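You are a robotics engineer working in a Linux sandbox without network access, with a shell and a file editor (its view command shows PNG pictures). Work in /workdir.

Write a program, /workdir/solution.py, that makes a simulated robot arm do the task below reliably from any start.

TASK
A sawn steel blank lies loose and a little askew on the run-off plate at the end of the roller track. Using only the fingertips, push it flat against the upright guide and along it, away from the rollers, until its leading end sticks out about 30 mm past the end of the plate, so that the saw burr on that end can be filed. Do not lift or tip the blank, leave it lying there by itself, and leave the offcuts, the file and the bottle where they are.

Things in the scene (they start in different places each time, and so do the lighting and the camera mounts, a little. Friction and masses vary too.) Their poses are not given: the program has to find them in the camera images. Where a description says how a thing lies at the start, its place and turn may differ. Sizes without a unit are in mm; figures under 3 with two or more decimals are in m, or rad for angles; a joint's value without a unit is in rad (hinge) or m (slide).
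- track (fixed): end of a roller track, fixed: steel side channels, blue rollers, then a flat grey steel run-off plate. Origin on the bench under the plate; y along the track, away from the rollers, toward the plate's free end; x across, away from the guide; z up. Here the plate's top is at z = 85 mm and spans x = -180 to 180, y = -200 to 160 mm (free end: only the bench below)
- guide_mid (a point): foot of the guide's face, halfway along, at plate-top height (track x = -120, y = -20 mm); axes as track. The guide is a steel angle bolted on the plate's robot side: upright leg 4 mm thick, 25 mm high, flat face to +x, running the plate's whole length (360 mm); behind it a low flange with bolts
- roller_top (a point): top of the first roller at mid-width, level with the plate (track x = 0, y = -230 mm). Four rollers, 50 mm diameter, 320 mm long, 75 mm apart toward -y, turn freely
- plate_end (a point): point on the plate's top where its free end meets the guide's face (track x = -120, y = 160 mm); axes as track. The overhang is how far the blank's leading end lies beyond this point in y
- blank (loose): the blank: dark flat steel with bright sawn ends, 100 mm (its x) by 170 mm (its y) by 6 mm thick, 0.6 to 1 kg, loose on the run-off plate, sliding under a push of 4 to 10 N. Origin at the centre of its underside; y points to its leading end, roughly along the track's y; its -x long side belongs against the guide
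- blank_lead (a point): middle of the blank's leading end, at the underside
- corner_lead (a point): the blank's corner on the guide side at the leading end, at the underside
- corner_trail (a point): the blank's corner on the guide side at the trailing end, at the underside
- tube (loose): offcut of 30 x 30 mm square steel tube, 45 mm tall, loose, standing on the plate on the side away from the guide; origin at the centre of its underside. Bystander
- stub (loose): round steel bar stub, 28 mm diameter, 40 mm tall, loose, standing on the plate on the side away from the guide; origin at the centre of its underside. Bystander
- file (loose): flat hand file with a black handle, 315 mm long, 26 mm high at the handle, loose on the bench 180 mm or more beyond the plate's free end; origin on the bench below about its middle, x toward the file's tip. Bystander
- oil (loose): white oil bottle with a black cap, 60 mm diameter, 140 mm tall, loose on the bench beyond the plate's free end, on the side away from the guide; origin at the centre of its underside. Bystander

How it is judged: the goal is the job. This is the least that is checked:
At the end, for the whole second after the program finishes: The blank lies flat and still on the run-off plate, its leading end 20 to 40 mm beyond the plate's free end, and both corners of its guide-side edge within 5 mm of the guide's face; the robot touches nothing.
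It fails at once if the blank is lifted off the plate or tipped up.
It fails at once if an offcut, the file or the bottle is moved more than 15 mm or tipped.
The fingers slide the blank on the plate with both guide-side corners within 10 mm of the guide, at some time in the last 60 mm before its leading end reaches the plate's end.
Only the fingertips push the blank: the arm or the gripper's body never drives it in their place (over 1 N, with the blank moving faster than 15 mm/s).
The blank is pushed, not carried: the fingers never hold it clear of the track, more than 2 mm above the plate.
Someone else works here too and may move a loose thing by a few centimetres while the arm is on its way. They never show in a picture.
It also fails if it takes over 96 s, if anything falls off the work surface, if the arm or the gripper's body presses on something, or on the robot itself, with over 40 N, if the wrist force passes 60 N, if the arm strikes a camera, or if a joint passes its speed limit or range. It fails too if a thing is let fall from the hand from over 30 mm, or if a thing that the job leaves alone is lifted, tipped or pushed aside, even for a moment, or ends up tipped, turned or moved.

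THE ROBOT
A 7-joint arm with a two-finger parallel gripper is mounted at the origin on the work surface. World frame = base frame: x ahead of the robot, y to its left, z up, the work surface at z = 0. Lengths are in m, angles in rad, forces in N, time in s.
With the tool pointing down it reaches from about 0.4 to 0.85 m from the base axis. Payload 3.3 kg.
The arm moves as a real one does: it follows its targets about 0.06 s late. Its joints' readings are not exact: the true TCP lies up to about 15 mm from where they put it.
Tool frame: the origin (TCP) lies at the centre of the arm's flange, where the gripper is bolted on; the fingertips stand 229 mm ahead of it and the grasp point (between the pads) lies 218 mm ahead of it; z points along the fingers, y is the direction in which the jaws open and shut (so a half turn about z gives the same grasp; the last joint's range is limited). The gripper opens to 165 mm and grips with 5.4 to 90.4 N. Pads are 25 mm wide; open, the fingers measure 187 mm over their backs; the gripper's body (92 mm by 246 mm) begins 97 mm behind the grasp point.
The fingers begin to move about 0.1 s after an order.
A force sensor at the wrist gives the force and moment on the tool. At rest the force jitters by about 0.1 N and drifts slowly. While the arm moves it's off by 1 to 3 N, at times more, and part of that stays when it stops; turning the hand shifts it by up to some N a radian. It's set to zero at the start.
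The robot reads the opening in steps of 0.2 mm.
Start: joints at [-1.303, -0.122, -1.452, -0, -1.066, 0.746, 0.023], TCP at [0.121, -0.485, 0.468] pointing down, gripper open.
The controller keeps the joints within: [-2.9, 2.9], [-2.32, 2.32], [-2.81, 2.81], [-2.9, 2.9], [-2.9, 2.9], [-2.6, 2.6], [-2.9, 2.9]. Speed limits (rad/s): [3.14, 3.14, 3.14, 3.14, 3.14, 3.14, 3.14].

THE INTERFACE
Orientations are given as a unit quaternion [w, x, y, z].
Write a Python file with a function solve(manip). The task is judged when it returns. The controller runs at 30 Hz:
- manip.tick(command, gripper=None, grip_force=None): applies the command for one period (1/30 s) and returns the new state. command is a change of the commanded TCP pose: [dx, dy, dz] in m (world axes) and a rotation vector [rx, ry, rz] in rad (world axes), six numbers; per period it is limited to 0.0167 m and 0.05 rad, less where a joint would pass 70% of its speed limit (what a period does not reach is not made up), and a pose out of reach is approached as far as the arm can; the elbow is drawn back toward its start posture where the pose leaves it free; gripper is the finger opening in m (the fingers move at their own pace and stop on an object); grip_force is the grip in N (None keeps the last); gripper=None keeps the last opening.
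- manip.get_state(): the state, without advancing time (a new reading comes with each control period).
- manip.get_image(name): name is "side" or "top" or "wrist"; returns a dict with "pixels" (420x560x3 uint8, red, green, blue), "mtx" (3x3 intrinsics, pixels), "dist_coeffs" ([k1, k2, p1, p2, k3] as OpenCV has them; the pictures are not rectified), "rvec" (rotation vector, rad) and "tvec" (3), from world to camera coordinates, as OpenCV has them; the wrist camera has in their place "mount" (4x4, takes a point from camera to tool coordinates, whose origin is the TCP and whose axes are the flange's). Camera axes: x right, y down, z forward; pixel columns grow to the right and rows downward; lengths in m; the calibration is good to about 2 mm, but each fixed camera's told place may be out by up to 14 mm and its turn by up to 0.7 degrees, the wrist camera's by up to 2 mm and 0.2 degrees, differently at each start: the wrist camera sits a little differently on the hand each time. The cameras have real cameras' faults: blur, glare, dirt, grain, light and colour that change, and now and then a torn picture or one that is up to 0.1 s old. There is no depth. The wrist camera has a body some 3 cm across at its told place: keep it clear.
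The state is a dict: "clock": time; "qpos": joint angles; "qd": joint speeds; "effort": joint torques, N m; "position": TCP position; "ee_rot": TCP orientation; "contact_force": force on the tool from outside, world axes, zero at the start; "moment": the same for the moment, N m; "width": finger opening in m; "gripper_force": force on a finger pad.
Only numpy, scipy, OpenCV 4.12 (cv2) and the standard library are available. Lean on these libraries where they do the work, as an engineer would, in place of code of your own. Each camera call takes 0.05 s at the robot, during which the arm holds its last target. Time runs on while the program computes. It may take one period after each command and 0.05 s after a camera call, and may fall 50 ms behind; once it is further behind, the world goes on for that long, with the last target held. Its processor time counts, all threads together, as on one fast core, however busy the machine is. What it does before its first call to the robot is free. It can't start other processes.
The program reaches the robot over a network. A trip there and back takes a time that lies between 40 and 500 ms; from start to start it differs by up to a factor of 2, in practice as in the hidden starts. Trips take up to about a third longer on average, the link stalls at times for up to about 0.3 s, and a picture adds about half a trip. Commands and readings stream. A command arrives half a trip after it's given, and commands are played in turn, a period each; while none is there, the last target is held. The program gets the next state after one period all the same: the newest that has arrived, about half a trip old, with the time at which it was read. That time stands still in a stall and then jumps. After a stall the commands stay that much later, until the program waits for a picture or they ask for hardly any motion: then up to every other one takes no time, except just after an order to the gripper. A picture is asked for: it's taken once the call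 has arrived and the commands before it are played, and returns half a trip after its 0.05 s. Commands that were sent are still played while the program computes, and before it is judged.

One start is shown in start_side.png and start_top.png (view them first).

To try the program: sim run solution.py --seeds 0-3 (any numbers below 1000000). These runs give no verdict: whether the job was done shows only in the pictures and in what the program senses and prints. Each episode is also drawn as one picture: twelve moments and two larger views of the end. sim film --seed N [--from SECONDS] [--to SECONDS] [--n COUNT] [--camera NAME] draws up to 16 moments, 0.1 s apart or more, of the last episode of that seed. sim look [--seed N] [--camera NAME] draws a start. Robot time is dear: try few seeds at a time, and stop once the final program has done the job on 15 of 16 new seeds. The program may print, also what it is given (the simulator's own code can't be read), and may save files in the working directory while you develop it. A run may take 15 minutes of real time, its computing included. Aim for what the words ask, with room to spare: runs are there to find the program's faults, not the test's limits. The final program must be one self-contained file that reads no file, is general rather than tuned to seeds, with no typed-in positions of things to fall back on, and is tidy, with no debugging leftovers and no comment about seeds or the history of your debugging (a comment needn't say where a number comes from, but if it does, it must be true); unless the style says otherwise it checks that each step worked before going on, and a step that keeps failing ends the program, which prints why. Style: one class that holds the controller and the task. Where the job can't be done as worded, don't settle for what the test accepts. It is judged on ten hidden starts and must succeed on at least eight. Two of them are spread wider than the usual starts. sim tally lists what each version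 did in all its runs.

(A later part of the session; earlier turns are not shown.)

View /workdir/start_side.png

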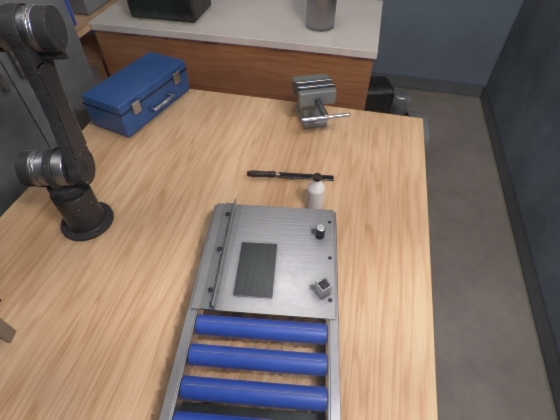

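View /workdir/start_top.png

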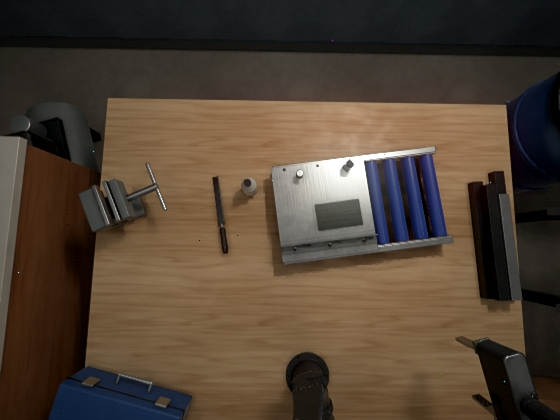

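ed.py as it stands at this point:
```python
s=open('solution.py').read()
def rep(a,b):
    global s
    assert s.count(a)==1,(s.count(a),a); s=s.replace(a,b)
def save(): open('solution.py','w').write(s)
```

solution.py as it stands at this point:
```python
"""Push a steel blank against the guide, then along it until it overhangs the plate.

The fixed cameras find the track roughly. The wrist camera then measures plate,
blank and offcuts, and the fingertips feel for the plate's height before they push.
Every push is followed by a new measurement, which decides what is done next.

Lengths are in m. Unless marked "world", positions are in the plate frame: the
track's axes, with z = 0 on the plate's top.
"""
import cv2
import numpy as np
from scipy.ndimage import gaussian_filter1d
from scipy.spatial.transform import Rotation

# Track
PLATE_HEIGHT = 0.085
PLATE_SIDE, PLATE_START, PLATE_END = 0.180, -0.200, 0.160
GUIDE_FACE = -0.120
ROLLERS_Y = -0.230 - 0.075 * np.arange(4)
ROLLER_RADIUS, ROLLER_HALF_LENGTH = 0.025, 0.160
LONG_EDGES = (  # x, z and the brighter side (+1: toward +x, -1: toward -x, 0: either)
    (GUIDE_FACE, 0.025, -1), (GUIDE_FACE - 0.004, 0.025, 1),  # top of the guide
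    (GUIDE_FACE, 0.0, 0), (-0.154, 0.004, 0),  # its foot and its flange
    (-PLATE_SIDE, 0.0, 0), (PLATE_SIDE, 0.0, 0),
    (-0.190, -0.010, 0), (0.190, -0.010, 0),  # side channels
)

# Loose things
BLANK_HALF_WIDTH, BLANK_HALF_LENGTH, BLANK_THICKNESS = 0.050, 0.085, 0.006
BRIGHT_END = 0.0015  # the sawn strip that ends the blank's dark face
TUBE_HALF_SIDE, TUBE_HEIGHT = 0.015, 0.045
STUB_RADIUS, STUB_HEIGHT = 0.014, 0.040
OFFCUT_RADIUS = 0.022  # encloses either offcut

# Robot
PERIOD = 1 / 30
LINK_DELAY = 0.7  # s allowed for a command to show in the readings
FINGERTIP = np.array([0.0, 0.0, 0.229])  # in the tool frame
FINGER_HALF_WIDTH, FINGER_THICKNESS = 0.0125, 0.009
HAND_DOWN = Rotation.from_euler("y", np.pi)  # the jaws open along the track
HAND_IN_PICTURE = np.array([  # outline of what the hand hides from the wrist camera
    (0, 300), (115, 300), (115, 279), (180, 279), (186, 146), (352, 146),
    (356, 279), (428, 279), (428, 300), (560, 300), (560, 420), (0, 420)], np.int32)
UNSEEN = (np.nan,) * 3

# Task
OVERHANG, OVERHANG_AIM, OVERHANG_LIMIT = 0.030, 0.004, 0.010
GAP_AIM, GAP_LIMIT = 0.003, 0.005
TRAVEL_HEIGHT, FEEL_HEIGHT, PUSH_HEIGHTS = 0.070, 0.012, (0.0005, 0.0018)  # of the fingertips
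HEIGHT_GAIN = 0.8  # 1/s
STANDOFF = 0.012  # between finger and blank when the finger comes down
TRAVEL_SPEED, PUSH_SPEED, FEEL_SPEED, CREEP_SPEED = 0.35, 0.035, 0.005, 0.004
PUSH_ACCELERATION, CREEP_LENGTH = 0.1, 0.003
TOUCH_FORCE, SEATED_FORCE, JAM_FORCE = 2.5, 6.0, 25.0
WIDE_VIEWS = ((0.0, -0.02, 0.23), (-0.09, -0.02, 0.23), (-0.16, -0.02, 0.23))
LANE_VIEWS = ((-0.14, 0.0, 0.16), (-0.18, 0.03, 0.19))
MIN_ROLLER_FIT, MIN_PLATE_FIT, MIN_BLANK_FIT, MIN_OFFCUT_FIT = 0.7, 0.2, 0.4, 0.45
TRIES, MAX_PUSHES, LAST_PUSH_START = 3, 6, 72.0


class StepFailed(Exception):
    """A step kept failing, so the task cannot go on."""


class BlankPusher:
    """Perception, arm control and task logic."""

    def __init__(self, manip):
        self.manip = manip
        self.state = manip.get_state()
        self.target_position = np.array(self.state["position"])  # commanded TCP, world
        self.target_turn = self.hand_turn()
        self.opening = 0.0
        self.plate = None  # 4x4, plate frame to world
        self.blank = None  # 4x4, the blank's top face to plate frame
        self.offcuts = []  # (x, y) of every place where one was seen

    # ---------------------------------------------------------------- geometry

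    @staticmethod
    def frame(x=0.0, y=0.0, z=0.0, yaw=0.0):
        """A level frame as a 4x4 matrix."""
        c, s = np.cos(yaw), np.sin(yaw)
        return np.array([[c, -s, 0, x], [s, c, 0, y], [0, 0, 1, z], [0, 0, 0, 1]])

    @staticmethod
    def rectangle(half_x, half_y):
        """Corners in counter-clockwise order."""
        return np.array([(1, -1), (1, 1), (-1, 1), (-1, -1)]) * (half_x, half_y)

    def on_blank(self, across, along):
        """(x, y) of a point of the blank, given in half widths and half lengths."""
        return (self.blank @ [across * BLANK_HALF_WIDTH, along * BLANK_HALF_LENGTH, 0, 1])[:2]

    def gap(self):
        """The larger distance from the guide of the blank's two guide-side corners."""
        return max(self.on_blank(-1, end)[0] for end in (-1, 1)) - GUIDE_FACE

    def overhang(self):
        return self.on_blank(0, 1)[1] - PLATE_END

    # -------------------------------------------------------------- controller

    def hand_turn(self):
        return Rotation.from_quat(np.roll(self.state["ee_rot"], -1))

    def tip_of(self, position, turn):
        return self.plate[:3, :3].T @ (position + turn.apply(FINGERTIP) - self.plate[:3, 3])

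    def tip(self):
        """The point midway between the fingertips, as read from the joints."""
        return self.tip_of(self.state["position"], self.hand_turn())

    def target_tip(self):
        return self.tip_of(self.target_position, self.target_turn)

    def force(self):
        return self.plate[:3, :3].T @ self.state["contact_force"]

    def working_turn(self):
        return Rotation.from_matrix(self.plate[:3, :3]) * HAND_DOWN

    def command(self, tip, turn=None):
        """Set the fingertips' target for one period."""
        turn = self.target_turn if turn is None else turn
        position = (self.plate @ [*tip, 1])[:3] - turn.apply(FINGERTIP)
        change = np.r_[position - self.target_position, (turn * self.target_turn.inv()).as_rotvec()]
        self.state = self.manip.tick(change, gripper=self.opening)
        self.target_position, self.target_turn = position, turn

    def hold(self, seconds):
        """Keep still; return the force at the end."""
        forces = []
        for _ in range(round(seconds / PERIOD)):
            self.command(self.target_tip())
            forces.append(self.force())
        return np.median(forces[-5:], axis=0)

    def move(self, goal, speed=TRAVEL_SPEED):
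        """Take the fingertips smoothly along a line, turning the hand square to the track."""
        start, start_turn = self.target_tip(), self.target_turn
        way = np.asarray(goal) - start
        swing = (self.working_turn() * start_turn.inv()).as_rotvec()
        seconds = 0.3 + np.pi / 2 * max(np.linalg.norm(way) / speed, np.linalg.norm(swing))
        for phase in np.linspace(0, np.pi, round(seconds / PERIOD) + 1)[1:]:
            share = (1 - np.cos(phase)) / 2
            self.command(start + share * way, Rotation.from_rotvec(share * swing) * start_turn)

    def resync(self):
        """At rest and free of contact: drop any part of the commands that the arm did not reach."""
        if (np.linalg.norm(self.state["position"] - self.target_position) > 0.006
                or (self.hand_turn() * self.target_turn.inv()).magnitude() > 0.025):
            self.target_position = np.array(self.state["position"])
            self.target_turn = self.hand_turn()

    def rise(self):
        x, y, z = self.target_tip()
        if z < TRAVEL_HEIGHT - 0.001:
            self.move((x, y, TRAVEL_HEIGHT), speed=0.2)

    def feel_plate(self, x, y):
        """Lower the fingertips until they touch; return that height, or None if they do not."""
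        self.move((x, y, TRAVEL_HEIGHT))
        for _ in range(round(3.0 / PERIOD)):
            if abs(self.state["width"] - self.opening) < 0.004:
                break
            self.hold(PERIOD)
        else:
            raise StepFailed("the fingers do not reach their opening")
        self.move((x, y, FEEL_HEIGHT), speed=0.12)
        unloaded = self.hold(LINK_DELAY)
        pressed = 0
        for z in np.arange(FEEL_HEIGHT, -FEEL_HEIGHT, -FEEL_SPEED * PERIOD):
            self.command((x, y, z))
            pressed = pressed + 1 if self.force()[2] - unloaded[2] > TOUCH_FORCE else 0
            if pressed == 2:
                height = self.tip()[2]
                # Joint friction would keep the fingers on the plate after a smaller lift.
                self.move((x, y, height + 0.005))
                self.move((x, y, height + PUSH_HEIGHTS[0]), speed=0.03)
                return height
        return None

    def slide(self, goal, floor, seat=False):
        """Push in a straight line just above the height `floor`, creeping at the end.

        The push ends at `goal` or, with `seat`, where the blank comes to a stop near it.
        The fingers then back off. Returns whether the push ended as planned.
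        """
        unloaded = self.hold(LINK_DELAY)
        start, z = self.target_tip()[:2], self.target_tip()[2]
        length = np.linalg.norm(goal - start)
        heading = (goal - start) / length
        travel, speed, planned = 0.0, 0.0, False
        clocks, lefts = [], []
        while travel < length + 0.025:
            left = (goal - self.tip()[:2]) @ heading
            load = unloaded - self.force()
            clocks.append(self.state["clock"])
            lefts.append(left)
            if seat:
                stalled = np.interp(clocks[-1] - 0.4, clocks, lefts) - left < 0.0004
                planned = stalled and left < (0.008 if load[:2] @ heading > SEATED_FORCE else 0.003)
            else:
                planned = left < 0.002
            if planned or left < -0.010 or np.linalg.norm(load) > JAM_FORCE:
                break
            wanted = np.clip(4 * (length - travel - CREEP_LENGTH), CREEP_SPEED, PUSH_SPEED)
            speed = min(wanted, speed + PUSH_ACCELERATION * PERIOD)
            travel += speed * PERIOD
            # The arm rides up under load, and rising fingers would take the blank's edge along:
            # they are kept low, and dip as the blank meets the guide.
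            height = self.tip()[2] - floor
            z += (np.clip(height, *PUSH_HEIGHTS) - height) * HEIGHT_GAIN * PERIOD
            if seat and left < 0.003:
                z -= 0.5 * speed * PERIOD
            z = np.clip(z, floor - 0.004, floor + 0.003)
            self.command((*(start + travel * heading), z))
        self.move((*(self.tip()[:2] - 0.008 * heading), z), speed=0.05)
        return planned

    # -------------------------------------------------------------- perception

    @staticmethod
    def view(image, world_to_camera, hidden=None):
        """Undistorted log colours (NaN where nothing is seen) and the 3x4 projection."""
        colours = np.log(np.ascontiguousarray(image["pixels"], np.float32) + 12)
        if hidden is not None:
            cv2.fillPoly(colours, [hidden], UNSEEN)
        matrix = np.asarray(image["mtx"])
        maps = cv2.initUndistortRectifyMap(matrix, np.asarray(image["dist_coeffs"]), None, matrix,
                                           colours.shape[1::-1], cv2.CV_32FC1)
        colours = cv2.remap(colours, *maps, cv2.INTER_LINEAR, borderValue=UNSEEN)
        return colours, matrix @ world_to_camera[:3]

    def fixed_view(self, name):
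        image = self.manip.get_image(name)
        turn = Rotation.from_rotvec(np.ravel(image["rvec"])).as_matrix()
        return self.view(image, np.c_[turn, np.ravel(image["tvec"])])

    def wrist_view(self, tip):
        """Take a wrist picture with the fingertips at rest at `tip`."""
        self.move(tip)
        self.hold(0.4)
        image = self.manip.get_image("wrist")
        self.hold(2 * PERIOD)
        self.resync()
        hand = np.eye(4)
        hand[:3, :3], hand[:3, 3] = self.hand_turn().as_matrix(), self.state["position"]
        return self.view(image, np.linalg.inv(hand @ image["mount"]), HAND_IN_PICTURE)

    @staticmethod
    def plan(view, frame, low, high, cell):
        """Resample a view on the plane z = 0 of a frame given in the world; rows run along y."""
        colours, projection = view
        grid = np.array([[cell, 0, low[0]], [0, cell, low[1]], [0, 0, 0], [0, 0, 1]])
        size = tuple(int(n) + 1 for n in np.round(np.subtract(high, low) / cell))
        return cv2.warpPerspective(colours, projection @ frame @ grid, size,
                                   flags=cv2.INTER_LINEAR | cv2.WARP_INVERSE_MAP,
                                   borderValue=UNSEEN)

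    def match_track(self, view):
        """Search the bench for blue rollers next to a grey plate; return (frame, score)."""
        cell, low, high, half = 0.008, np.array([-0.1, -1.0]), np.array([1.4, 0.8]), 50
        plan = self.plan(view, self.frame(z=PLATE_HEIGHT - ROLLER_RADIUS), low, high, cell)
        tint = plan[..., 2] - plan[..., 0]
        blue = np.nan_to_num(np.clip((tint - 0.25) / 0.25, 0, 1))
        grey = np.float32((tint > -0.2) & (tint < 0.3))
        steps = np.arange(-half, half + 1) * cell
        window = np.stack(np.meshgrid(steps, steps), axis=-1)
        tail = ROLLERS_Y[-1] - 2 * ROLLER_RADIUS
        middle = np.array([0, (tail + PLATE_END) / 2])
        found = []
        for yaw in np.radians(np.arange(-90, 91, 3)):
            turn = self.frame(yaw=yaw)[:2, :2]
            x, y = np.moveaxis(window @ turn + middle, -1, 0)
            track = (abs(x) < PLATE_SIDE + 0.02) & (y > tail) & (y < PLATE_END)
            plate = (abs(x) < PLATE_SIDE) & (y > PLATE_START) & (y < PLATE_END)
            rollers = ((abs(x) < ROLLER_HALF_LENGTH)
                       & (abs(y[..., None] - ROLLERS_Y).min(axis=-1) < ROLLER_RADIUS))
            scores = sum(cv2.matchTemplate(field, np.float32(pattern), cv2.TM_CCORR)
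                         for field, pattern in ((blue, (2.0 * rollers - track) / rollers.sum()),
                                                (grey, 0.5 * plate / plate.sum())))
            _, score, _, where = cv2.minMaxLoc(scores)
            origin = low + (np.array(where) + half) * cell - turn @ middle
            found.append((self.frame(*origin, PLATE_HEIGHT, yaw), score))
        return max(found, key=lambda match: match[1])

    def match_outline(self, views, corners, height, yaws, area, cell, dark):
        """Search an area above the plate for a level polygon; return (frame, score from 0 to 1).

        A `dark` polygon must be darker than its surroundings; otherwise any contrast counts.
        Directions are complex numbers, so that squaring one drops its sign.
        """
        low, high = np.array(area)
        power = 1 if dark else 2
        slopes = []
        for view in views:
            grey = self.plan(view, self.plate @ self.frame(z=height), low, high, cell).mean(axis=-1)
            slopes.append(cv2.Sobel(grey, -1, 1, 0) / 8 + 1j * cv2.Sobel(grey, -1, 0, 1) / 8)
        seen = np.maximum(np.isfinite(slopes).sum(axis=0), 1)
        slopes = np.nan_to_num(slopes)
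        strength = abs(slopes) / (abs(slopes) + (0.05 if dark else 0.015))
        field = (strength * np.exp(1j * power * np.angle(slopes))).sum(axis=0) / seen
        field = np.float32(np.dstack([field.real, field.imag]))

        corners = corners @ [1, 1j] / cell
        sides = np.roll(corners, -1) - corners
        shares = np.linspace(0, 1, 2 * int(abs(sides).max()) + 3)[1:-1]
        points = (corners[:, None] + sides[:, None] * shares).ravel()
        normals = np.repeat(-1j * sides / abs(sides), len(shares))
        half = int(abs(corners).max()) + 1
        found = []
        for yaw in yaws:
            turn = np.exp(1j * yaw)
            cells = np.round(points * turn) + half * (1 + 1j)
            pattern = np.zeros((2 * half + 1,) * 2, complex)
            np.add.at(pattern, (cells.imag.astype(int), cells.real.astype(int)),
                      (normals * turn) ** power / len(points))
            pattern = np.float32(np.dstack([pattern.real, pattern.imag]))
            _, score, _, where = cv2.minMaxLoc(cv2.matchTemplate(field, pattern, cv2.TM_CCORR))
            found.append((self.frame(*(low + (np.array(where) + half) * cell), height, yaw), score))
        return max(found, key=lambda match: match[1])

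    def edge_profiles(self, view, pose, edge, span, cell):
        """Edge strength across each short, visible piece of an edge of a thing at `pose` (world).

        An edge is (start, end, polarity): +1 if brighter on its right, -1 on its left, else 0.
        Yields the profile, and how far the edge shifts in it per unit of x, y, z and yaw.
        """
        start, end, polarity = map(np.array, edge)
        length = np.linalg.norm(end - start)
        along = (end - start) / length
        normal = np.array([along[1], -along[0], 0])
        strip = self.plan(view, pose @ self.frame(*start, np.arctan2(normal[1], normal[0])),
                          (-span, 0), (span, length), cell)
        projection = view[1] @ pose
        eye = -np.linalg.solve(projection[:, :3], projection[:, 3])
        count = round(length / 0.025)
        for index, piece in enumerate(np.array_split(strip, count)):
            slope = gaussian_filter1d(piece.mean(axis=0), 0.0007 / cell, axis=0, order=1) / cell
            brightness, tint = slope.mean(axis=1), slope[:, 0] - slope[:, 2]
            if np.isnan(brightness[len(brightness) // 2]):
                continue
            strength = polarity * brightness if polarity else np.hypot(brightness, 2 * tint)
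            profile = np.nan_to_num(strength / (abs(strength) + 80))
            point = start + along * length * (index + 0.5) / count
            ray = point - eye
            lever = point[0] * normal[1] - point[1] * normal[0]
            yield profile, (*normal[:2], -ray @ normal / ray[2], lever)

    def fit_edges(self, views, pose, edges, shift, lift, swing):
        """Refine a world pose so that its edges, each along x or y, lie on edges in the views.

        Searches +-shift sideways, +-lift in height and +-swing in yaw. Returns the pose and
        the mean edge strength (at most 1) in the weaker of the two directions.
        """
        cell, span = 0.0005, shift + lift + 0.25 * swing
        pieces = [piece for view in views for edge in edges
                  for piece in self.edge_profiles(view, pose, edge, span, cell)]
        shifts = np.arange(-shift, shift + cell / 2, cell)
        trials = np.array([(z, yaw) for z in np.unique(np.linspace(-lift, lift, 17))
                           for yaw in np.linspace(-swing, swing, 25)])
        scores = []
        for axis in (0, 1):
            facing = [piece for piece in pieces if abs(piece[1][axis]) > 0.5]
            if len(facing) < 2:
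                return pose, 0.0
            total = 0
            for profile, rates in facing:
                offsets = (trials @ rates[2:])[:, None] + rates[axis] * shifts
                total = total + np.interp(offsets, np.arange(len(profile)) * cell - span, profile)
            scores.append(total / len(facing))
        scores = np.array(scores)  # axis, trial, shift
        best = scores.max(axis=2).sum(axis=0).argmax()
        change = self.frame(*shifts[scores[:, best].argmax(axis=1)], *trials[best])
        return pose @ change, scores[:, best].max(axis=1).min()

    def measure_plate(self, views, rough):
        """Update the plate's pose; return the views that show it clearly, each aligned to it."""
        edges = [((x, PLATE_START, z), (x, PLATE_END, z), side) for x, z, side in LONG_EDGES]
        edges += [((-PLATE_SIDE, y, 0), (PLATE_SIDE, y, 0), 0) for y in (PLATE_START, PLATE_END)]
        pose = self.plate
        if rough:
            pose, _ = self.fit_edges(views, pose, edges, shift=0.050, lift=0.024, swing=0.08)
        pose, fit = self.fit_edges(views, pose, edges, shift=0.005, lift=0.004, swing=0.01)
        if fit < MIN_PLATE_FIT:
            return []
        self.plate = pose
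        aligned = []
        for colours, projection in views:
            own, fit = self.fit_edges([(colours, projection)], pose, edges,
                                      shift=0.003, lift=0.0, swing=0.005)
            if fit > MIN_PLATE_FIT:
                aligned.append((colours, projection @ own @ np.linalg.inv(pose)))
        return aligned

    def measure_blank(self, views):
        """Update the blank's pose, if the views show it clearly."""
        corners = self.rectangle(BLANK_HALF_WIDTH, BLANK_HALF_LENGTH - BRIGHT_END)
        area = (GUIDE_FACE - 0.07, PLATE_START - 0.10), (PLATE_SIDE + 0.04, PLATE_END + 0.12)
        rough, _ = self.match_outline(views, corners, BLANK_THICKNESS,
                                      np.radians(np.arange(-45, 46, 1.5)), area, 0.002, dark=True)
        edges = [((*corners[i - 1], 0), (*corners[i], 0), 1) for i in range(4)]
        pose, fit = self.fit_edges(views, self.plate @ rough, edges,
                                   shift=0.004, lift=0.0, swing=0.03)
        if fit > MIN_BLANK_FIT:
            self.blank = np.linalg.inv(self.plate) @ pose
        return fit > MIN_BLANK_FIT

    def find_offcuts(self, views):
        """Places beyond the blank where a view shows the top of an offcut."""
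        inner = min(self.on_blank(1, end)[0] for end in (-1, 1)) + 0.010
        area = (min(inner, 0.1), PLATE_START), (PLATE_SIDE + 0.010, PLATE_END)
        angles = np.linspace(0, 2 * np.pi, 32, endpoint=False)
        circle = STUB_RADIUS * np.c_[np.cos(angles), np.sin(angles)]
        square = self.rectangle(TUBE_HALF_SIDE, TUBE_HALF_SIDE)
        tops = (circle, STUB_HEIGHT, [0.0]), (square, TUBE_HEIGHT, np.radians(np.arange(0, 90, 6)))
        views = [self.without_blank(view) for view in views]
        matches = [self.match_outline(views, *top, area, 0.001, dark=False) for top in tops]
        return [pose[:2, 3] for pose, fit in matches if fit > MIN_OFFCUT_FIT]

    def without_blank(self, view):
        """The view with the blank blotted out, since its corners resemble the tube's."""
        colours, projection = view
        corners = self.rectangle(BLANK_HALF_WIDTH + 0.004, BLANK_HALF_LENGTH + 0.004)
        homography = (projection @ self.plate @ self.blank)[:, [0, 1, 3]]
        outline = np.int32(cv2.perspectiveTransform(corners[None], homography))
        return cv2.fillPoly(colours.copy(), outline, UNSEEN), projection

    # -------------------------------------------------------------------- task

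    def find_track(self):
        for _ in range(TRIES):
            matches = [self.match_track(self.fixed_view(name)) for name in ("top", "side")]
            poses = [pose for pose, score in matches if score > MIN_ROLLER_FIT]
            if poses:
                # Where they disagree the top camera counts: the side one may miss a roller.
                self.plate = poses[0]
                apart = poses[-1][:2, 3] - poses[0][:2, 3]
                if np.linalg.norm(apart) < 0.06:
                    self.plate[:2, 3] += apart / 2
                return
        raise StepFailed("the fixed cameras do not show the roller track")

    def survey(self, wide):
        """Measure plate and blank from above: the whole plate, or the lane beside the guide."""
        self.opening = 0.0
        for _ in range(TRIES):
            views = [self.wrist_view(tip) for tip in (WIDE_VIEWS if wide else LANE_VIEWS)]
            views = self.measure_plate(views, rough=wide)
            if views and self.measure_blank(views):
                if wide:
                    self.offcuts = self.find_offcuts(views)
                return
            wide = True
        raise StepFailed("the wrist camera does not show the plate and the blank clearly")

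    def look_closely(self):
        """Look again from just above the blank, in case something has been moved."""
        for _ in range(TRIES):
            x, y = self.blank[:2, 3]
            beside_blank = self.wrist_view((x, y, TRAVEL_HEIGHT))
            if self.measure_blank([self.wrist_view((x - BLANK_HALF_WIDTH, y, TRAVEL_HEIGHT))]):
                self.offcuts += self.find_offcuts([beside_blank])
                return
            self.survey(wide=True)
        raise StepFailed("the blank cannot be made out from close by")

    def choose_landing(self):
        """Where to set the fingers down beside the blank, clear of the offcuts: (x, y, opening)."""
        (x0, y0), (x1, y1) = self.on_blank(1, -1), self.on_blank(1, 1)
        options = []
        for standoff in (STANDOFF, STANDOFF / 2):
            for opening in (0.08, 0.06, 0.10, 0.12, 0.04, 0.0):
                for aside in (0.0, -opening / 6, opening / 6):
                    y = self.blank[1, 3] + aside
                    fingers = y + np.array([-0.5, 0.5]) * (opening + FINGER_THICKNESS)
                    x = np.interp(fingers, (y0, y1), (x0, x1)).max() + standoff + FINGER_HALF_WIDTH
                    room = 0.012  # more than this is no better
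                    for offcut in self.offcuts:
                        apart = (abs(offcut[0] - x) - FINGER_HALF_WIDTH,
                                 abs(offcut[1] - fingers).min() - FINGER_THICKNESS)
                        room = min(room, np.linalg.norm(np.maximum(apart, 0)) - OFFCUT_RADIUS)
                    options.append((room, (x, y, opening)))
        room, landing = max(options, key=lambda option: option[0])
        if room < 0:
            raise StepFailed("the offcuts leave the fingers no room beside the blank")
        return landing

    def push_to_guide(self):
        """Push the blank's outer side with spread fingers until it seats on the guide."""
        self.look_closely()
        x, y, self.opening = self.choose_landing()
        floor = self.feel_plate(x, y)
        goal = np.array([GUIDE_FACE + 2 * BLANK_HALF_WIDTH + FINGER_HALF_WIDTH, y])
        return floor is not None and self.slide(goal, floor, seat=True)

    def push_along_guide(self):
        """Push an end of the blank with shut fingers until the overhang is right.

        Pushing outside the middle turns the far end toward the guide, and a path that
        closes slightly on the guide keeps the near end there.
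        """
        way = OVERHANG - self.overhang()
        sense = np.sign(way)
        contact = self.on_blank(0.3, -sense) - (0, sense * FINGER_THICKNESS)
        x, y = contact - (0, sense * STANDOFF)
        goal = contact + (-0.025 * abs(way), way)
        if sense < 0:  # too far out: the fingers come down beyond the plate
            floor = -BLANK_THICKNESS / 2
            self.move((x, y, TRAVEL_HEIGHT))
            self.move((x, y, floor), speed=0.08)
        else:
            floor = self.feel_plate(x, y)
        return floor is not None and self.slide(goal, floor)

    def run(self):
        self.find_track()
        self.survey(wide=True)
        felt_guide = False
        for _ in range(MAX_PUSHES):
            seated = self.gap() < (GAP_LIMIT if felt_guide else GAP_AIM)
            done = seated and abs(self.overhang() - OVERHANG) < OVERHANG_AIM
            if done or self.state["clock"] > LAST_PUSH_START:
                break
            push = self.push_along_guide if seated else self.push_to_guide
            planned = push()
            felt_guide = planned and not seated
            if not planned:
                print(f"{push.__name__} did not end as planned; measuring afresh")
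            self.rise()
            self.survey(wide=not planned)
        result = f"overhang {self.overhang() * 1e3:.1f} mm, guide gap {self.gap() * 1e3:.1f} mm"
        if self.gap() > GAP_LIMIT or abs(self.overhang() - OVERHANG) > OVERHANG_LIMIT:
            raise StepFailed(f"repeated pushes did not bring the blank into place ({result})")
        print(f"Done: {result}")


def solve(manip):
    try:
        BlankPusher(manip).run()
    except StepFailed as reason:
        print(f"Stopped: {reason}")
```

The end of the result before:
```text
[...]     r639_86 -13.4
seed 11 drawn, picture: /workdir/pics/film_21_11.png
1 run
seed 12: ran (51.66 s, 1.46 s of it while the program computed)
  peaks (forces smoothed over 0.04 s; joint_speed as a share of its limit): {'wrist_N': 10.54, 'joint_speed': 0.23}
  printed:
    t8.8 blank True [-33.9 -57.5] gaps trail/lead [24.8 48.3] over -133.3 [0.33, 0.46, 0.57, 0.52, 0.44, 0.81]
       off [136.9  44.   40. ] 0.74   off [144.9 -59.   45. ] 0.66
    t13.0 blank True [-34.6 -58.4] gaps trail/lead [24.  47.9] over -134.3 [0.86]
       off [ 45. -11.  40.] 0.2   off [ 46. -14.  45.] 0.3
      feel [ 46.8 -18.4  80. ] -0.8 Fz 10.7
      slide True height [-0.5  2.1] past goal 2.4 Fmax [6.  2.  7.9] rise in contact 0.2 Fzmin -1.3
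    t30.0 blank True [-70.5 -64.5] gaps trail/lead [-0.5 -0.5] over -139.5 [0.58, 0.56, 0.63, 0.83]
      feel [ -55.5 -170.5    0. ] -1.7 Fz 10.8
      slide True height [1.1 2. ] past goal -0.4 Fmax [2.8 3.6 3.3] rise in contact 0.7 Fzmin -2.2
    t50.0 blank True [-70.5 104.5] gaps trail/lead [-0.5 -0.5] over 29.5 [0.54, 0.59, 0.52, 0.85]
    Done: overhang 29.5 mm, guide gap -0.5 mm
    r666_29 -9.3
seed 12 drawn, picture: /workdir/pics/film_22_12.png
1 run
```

```bash
cd /workdir; cat > e6.py <<'E'
from ed import *
rep('''                height = self.tip()[2]
                # Joint''','''                height = self.tip()[2]
                if y < PLATE_START:  # on the first roller's flank, which is lower than the plate
                    height = max(height, 0.0)
                # Joint''')
save()
E
python3 e6.py; sed -n 1,215p solution.py; awk 'length>100' solution.py; sim run solution.py --seeds 100-107
```

```text
"""Push a steel blank against the guide, then along it until it overhangs the plate.

The fixed cameras find the track roughly. The wrist camera then measures plate,
blank and offcuts, and the fingertips feel for the plate's height before they push.
Every push is followed by a new measurement, which decides what is done next.

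Lengths are in m. Unless marked "world", positions are in the plate frame: the
track's axes, with z = 0 on the plate's top.
"""
import cv2
import numpy as np
from scipy.ndimage import gaussian_filter1d
from scipy.spatial.transform import Rotation

# Track
PLATE_HEIGHT = 0.085
PLATE_SIDE, PLATE_START, PLATE_END = 0.180, -0.200, 0.160
GUIDE_FACE = -0.120
ROLLERS_Y = -0.230 - 0.075 * np.arange(4)
ROLLER_RADIUS, ROLLER_HALF_LENGTH = 0.025, 0.160
LONG_EDGES = (  # x, z and the brighter side (+1: toward +x, -1: toward -x, 0: either)
    (GUIDE_FACE, 0.025, -1), (GUIDE_FACE - 0.004, 0.025, 1),  # top of the guide
    (GUIDE_FACE, 0.0, 0), (-0.154, 0.004, 0),  # its foot and its flange
    (-PLATE_SIDE, 0.0, 0), (PLATE_SIDE, 0.0, 0),
    (-0.190, -0.010, 0), (0.190, -0.010, 0),  # side channels
)

# Loose things
BLANK_HALF_WIDTH, BLANK_HALF_LENGTH, BLANK_THICKNESS = 0.050, 0.085, 0.006
BRIGHT_END = 0.0015  # the sawn strip that ends the blank's dark face
TUBE_HALF_SIDE, TUBE_HEIGHT = 0.015, 0.045
STUB_RADIUS, STUB_HEIGHT = 0.014, 0.040
OFFCUT_RADIUS = 0.022  # encloses either offcut

# Robot
PERIOD = 1 / 30
LINK_DELAY = 0.7  # s allowed for a command to show in the readings
FINGERTIP = np.array([0.0, 0.0, 0.229])  # in the tool frame
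FINGER_HALF_WIDTH, FINGER_THICKNESS = 0.0125, 0.009
HAND_DOWN = Rotation.from_euler("y", np.pi)  # the jaws open along the track
HAND_IN_PICTURE = np.array([  # outline of what the hand hides from the wrist camera
    (0, 300), (115, 300), (115, 279), (180, 279), (186, 146), (352, 146),
    (356, 279), (428, 279), (428, 300), (560, 300), (560, 420), (0, 420)], np.int32)
UNSEEN = (np.nan,) * 3

# Task
OVERHANG, OVERHANG_AIM, OVERHANG_LIMIT = 0.030, 0.004, 0.010
GAP_AIM, GAP_LIMIT = 0.003, 0.005
TRAVEL_HEIGHT, FEEL_HEIGHT, PUSH_HEIGHTS = 0.070, 0.012, (0.0005, 0.0018)  # of the fingertips
HEIGHT_GAIN = 0.8  # 1/s
STANDOFF = 0.012  # between finger and blank when the finger comes down
TRAVEL_SPEED, PUSH_SPEED, FEEL_SPEED, CREEP_SPEED = 0.35, 0.035, 0.005, 0.004
PUSH_ACCELERATION, CREEP_LENGTH = 0.1, 0.003
TOUCH_FORCE, SEATED_FORCE, JAM_FORCE = 2.5, 6.0, 25.0
WIDE_VIEWS = ((0.0, -0.02, 0.23), (-0.09, -0.02, 0.23), (-0.16, -0.02, 0.23))
LANE_VIEWS = ((-0.14, 0.0, 0.16), (-0.18, 0.03, 0.19))
MIN_ROLLER_FIT, MIN_PLATE_FIT, MIN_BLANK_FIT, MIN_OFFCUT_FIT = 0.7, 0.2, 0.4, 0.45
TRIES, MAX_PUSHES, LAST_PUSH_START = 3, 6, 72.0


class StepFailed(Exception):
    """A step kept failing, so the task cannot go on."""


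class BlankPusher:
    """Perception, arm control and task logic."""

    def __init__(self, manip):
        self.manip = manip
        self.state = manip.get_state()
        self.target_position = np.array(self.state["position"])  # commanded TCP, world
        self.target_turn = self.hand_turn()
        self.opening = 0.0
        self.plate = None  # 4x4, plate frame to world
        self.blank = None  # 4x4, the blank's top face to plate frame
        self.offcuts = []  # (x, y) of every place where one was seen

    # ---------------------------------------------------------------- geometry

    @staticmethod
    def frame(x=0.0, y=0.0, z=0.0, yaw=0.0):
        """A level frame as a 4x4 matrix."""
        c, s = np.cos(yaw), np.sin(yaw)
        return np.array([[c, -s, 0, x], [s, c, 0, y], [0, 0, 1, z], [0, 0, 0, 1]])

    @staticmethod
    def rectangle(half_x, half_y):
        """Corners in counter-clockwise order."""
        return np.array([(1, -1), (1, 1), (-1, 1), (-1, -1)]) * (half_x, half_y)

    def on_blank(self, across, along):
        """(x, y) of a point of the blank, given in half widths and half lengths."""
        return (self.blank @ [across * BLANK_HALF_WIDTH, along * BLANK_HALF_LENGTH, 0, 1])[:2]

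    def gap(self):
        """The larger distance from the guide of the blank's two guide-side corners."""
        return max(self.on_blank(-1, end)[0] for end in (-1, 1)) - GUIDE_FACE

    def overhang(self):
        return self.on_blank(0, 1)[1] - PLATE_END

    # -------------------------------------------------------------- controller

    def hand_turn(self):
        return Rotation.from_quat(np.roll(self.state["ee_rot"], -1))

    def tip_of(self, position, turn):
        return self.plate[:3, :3].T @ (position + turn.apply(FINGERTIP) - self.plate[:3, 3])

    def tip(self):
        """The point midway between the fingertips, as read from the joints."""
        return self.tip_of(self.state["position"], self.hand_turn())

    def target_tip(self):
        return self.tip_of(self.target_position, self.target_turn)

    def force(self):
        return self.plate[:3, :3].T @ self.state["contact_force"]

    def working_turn(self):
        return Rotation.from_matrix(self.plate[:3, :3]) * HAND_DOWN

    def command(self, tip, turn=None):
        """Set the fingertips' target for one period."""
        turn = self.target_turn if turn is None else turn
        position = (self.plate @ [*tip, 1])[:3] - turn.apply(FINGERTIP)
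        change = np.r_[position - self.target_position, (turn * self.target_turn.inv()).as_rotvec()]
        self.state = self.manip.tick(change, gripper=self.opening)
        self.target_position, self.target_turn = position, turn

    def hold(self, seconds):
        """Keep still; return the force at the end."""
        forces = []
        for _ in range(round(seconds / PERIOD)):
            self.command(self.target_tip())
            forces.append(self.force())
        return np.median(forces[-5:], axis=0)

    def move(self, goal, speed=TRAVEL_SPEED):
        """Take the fingertips smoothly along a line, turning the hand square to the track."""
        start, start_turn = self.target_tip(), self.target_turn
        way = np.asarray(goal) - start
        swing = (self.working_turn() * start_turn.inv()).as_rotvec()
        seconds = 0.3 + np.pi / 2 * max(np.linalg.norm(way) / speed, np.linalg.norm(swing))
        for phase in np.linspace(0, np.pi, round(seconds / PERIOD) + 1)[1:]:
            share = (1 - np.cos(phase)) / 2
            self.command(start + share * way, Rotation.from_rotvec(share * swing) * start_turn)

    def resync(self):
        """At rest and free of contact: drop any part of the commands that the arm did not reach."""
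        if (np.linalg.norm(self.state["position"] - self.target_position) > 0.006
                or (self.hand_turn() * self.target_turn.inv()).magnitude() > 0.025):
            self.target_position = np.array(self.state["position"])
            self.target_turn = self.hand_turn()

    def rise(self):
        x, y, z = self.target_tip()
        if z < TRAVEL_HEIGHT - 0.001:
            self.move((x, y, TRAVEL_HEIGHT), speed=0.2)

    def feel_plate(self, x, y):
        """Lower the fingertips until they touch; return that height, or None if they do not."""
        self.move((x, y, TRAVEL_HEIGHT))
        for _ in range(round(3.0 / PERIOD)):
            if abs(self.state["width"] - self.opening) < 0.004:
                break
            self.hold(PERIOD)
        else:
            raise StepFailed("the fingers do not reach their opening")
        self.move((x, y, FEEL_HEIGHT), speed=0.12)
        unloaded = self.hold(LINK_DELAY)
        pressed = 0
        for z in np.arange(FEEL_HEIGHT, -FEEL_HEIGHT, -FEEL_SPEED * PERIOD):
            self.command((x, y, z))
            pressed = pressed + 1 if self.force()[2] - unloaded[2] > TOUCH_FORCE else 0
            if pressed == 2:
                height = self.tip()[2]
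                if y < PLATE_START:  # on the first roller's flank, which is lower than the plate
                    height = max(height, 0.0)
                # Joint friction would keep the fingers on the plate after a smaller lift.
                self.move((x, y, height + 0.005))
                self.move((x, y, height + PUSH_HEIGHTS[0]), speed=0.03)
                return height
        return None

    def slide(self, goal, floor, seat=False):
        """Push in a straight line just above the height `floor`, creeping at the end.

        The push ends at `goal` or, with `seat`, where the blank comes to a stop near it.
        The fingers then back off. Returns whether the push ended as planned.
        """
        unloaded = self.hold(LINK_DELAY)
        start, z = self.target_tip()[:2], self.target_tip()[2]
        length = np.linalg.norm(goal - start)
        heading = (goal - start) / length
        travel, speed, planned = 0.0, 0.0, False
        clocks, lefts = [], []
        while travel < length + 0.025:
            left = (goal - self.tip()[:2]) @ heading
            load = unloaded - self.force()
            clocks.append(self.state["clock"])
            lefts.append(left)
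            if seat:
                stalled = np.interp(clocks[-1] - 0.4, clocks, lefts) - left < 0.0004
                planned = stalled and left < (0.008 if load[:2] @ heading > SEATED_FORCE else 0.003)
            else:
                planned = left < 0.002
            if planned or left < -0.010 or np.linalg.norm(load) > JAM_FORCE:
                break
            wanted = np.clip(4 * (length - travel - CREEP_LENGTH), CREEP_SPEED, PUSH_SPEED)
            speed = min(wanted, speed + PUSH_ACCELERATION * PERIOD)
            travel += speed * PERIOD
            # The arm rides up under load, and rising fingers would take the blank's edge along:
            # they are kept low, and dip as the blank meets the guide.
            height = self.tip()[2] - floor
seed 100: ran (47.56 s, 1.41 s of it while the program computed)
  peaks (forces smoothed over 0.04 s; joint_speed as a share of its limit): {'wrist_N': 10.47, 'joint_speed': 0.23}
  printed:
    Done: overhang 30.0 mm, guide gap 0.5 mm
seed 101: ran (49.29 s, 1.66 s of it while the program computed)
  peaks (forces smoothed over 0.04 s; joint_speed as a share of its limit): {'wrist_N': 10.43, 'joint_speed': 0.24}
  printed:
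    Done: overhang 29.0 mm, guide gap 0.6 mm
seed 102: ran (50.13 s, 1.45 s of it while the program computed)
  peaks (forces smoothed over 0.04 s; joint_speed as a share of its limit): {'wrist_N': 14.6, 'joint_speed': 0.26}
  printed:
    Done: overhang 31.0 mm, guide gap -0.0 mm
seed 103: ran (48.95 s, 1.48 s of it while the program computed)
  peaks (forces smoothed over 0.04 s; joint_speed as a share of its limit): {'wrist_N': 9.45, 'joint_speed': 0.22}
  printed:
    Done: overhang 28.0 mm, guide gap 0.0 mm
seed 104: ran (48.23 s, 1.46 s of it while the program computed)
  peaks (forces smoothed over 0.04 s; joint_speed as a share of its limit): {'wrist_N': 10.96, 'joint_speed': 0.25}
  printed:
    Done: overhang 30.5 mm, guide gap -0.5 mm
seed 105: ran (50.54 s, 1.48 s of it while the program computed)
  peaks (forces smoothed over 0.04 s; joint_speed as a share of its limit): {'wrist_N': 14.33, 'joint_speed': 0.24}
  printed:
    Done: overhang 28.5 mm, guide gap -0.5 mm
seed 106: ran (51.77 s, 1.51 s of it while the program computed)
  peaks (forces smoothed over 0.04 s; joint_speed as a share of its limit): {'wrist_N': 11.21, 'joint_speed': 0.23}
  printed:
    Done: overhang 31.0 mm, guide gap 0.5 mm
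seed 107: ran (51.74 s, 1.52 s of it while the program computed)
  peaks (forces smoothed over 0.04 s; joint_speed as a share of its limit): {'wrist_N': 13.68, 'joint_speed': 0.24}
  printed:
    Done: overhang 27.5 mm, guide gap -0.5 mm
seed 100 drawn, picture: /workdir/pics/film_30_100.png
seed 101 drawn, picture: /workdir/pics/film_30_101.png
seed 102 drawn, picture: /workdir/pics/film_30_102.png
seed 103 drawn, picture: /workdir/pics/film_30_103.png
seed 104 drawn, picture: /workdir/pics/film_30_104.png
seed 105 drawn, picture: /workdir/pics/film_30_105.png
seed 106 drawn, picture: /workdir/pics/film_30_106.png
seed 107 drawn, picture: /workdir/pics/film_30_107.png
8 run
```

```bash
cd /workdir; sim run solution.py --seeds 108-115 | grep -v drawn; python3 - <<'E'
import cv2,glob,numpy as np
T=[];S=[]
for s in range(100,116):
    im=cv2.imread(glob.glob('pics/film_*_%d.png'%s)[0]); T.append(im[675:905,:450])
    S.append(np.hstack([im[60:225,60:260],im[510:675,960:1160]]))
g=lambda L:np.vstack([np.hstack(L[i:i+4]) for i in range(0,16,4)])
cv2.imwrite('pics/a.png',g(T)); cv2.imwrite('pics/b.png',cv2.resize(g(S),None,fx=1.25,fy=1.25))
E
sim tally | tail -5
```

View /workdir/pics/a.png

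View /workdir/pics/b.png

```text
seed 108: ran (50.69 s, 1.48 s of it while the program computed)
  peaks (forces smoothed over 0.04 s; joint_speed as a share of its limit): {'wrist_N': 10.99, 'joint_speed': 0.22}
  printed:
    Done: overhang 29.5 mm, guide gap -0.5 mm
seed 109: ran (53.76 s, 1.43 s of it while the program computed)
  peaks (forces smoothed over 0.04 s; joint_speed as a share of its limit): {'wrist_N': 13.37, 'joint_speed': 0.23}
  printed:
    Done: overhang 28.0 mm, guide gap 0.0 mm
seed 110: ran (51.34 s, 1.41 s of it while the program computed)
  peaks (forces smoothed over 0.04 s; joint_speed as a share of its limit): {'wrist_N': 12.38, 'joint_speed': 0.22}
  printed:
    Done: overhang 29.5 mm, guide gap 0.1 mm
seed 111: ran (51.38 s, 1.5 s of it while the program computed)
  peaks (forces smoothed over 0.04 s; joint_speed as a share of its limit): {'wrist_N': 11.28, 'joint_speed': 0.23}
  printed:
    Done: overhang 28.5 mm, guide gap 0.9 mm
seed 112: ran (49.78 s, 1.52 s of it while the program computed)
  peaks (forces smoothed over 0.04 s; joint_speed as a share of its limit): {'wrist_N': 15.24, 'joint_speed': 0.25}
  printed:
    Done: overhang 30.5 mm, guide gap -0.5 mm
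seed 113: ran (49.67 s, 1.42 s of it while the program computed)
  peaks (forces smoothed over 0.04 s; joint_speed as a share of its limit): {'wrist_N': 13.32, 'joint_speed': 0.23}
  printed:
    Done: overhang 28.0 mm, guide gap 0.1 mm
seed 114: ran (48.34 s, 1.46 s of it while the program computed)
  peaks (forces smoothed over 0.04 s; joint_speed as a share of its limit): {'wrist_N': 11.94, 'joint_speed': 0.21}
  printed:
    Done: overhang 29.0 mm, guide gap -1.0 mm
seed 115: ran (52.03 s, 1.59 s of it while the program computed)
  peaks (forces smoothed over 0.04 s; joint_speed as a share of its limit): {'wrist_N': 15.73, 'joint_speed': 0.24}
  printed:
    Done: overhang 28.5 mm, guide gap -1.0 mm
8 run
version 7, dbg2.py: 1 runs, on seeds 10; peak wrist force 12 N, highest fall 0 mm, largest shift of a thing to be left alone 0 mm
version 8, dbg.py: 2 runs, on seeds 0,7; peak wrist force 12 N, highest fall 0 mm, largest shift of a thing to be left alone 0 mm
version 9, dbg2.py: 1 runs, on seeds 11; peak wrist force 15 N, highest fall 0 mm, largest shift of a thing to be left alone 0 mm
version 10, dbg2.py: 1 runs, on seeds 12; peak wrist force 10 N, highest fall 0 mm, largest shift of a thing to be left alone 0 mm
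version 11, solution.py as it stands: 16 runs, on seeds 100-115; peak wrist force 16 N, highest fall 0 mm, largest shift of a thing to be left alone 0 mm
```

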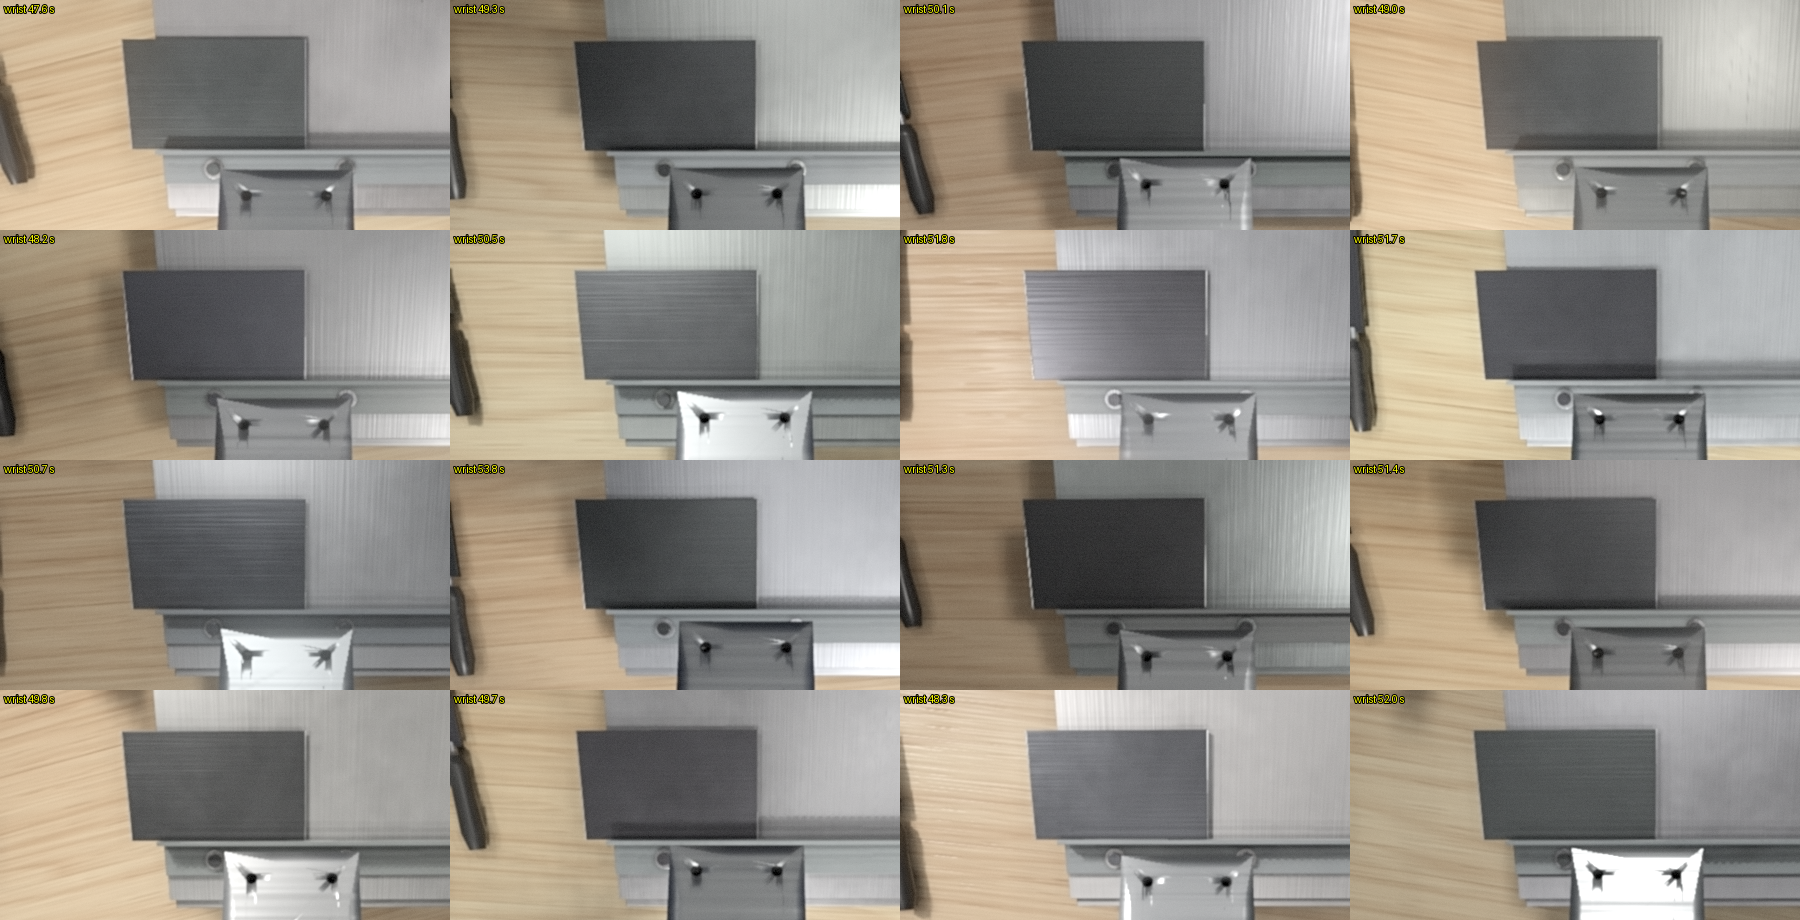

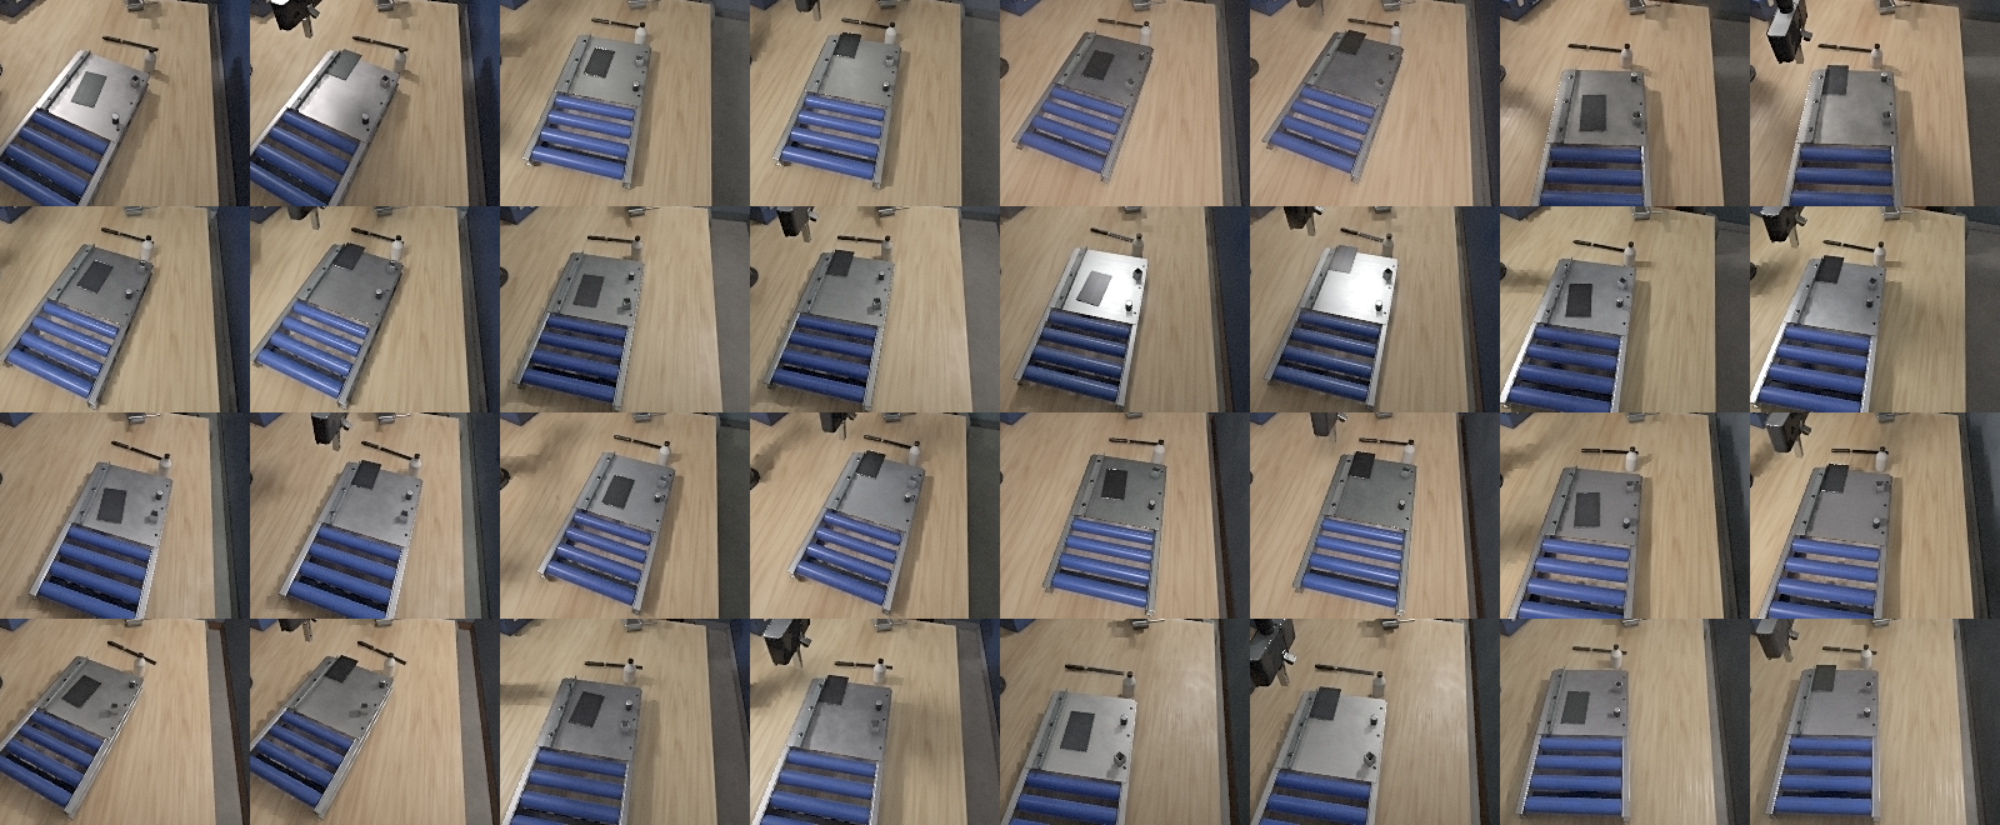

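```bash
cd /workdir; rm -rf data __pycache__ e[1-6].py ed.py t.py tr.py off.py show.py dbg.py dbg2.py dbg_tail.py probe.py coarse.py; ls; sim tally
```

```text
pics
solution.py
start_side.png
start_top.png
version 1, probe.py: 1 runs, on seeds 0; peak wrist force 0 N, highest fall 0 mm, largest shift of a thing to be left alone 0 mm
version 2, probe.py: 3 runs, on seeds 0-2; peak wrist force 13 N, highest fall 0 mm, largest shift of a thing to be left alone 0 mm
version 3, dbg.py: 3 runs, on seeds 0-2; peak wrist force 6 N, highest fall 0 mm, largest shift of a thing to be left alone 0 mm
version 4, dbg.py: 2 runs, on seeds 0-1; peak wrist force 17 N, highest fall 0 mm, largest shift of a thing to be left alone 0 mm
version 5, dbg.py: 4 runs, on seeds 2-5; peak wrist force 14 N, highest fall 0 mm, largest shift of a thing to be left alone 0 mm
version 6, dbg.py: 4 runs, on seeds 6-9; peak wrist force 15 N, highest fall 0 mm, largest shift of a thing to be left alone 0 mm
version 7, dbg2.py: 1 runs, on seeds 10; peak wrist force 12 N, highest fall 0 mm, largest shift of a thing to be left alone 0 mm
version 8, dbg.py: 2 runs, on seeds 0,7; peak wrist force 12 N, highest fall 0 mm, largest shift of a thing to be left alone 0 mm
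version 9, dbg2.py: 1 runs, on seeds 11; peak wrist force 15 N, highest fall 0 mm, largest shift of a thing to be left alone 0 mm
version 10, dbg2.py: 1 runs, on seeds 12; peak wrist force 10 N, highest fall 0 mm, largest shift of a thing to be left alone 0 mm
version 11, solution.py as it stands: 16 runs, on seeds 100-115; peak wrist force 16 N, highest fall 0 mm, largest shift of a thing to be left alone 0 mm
```

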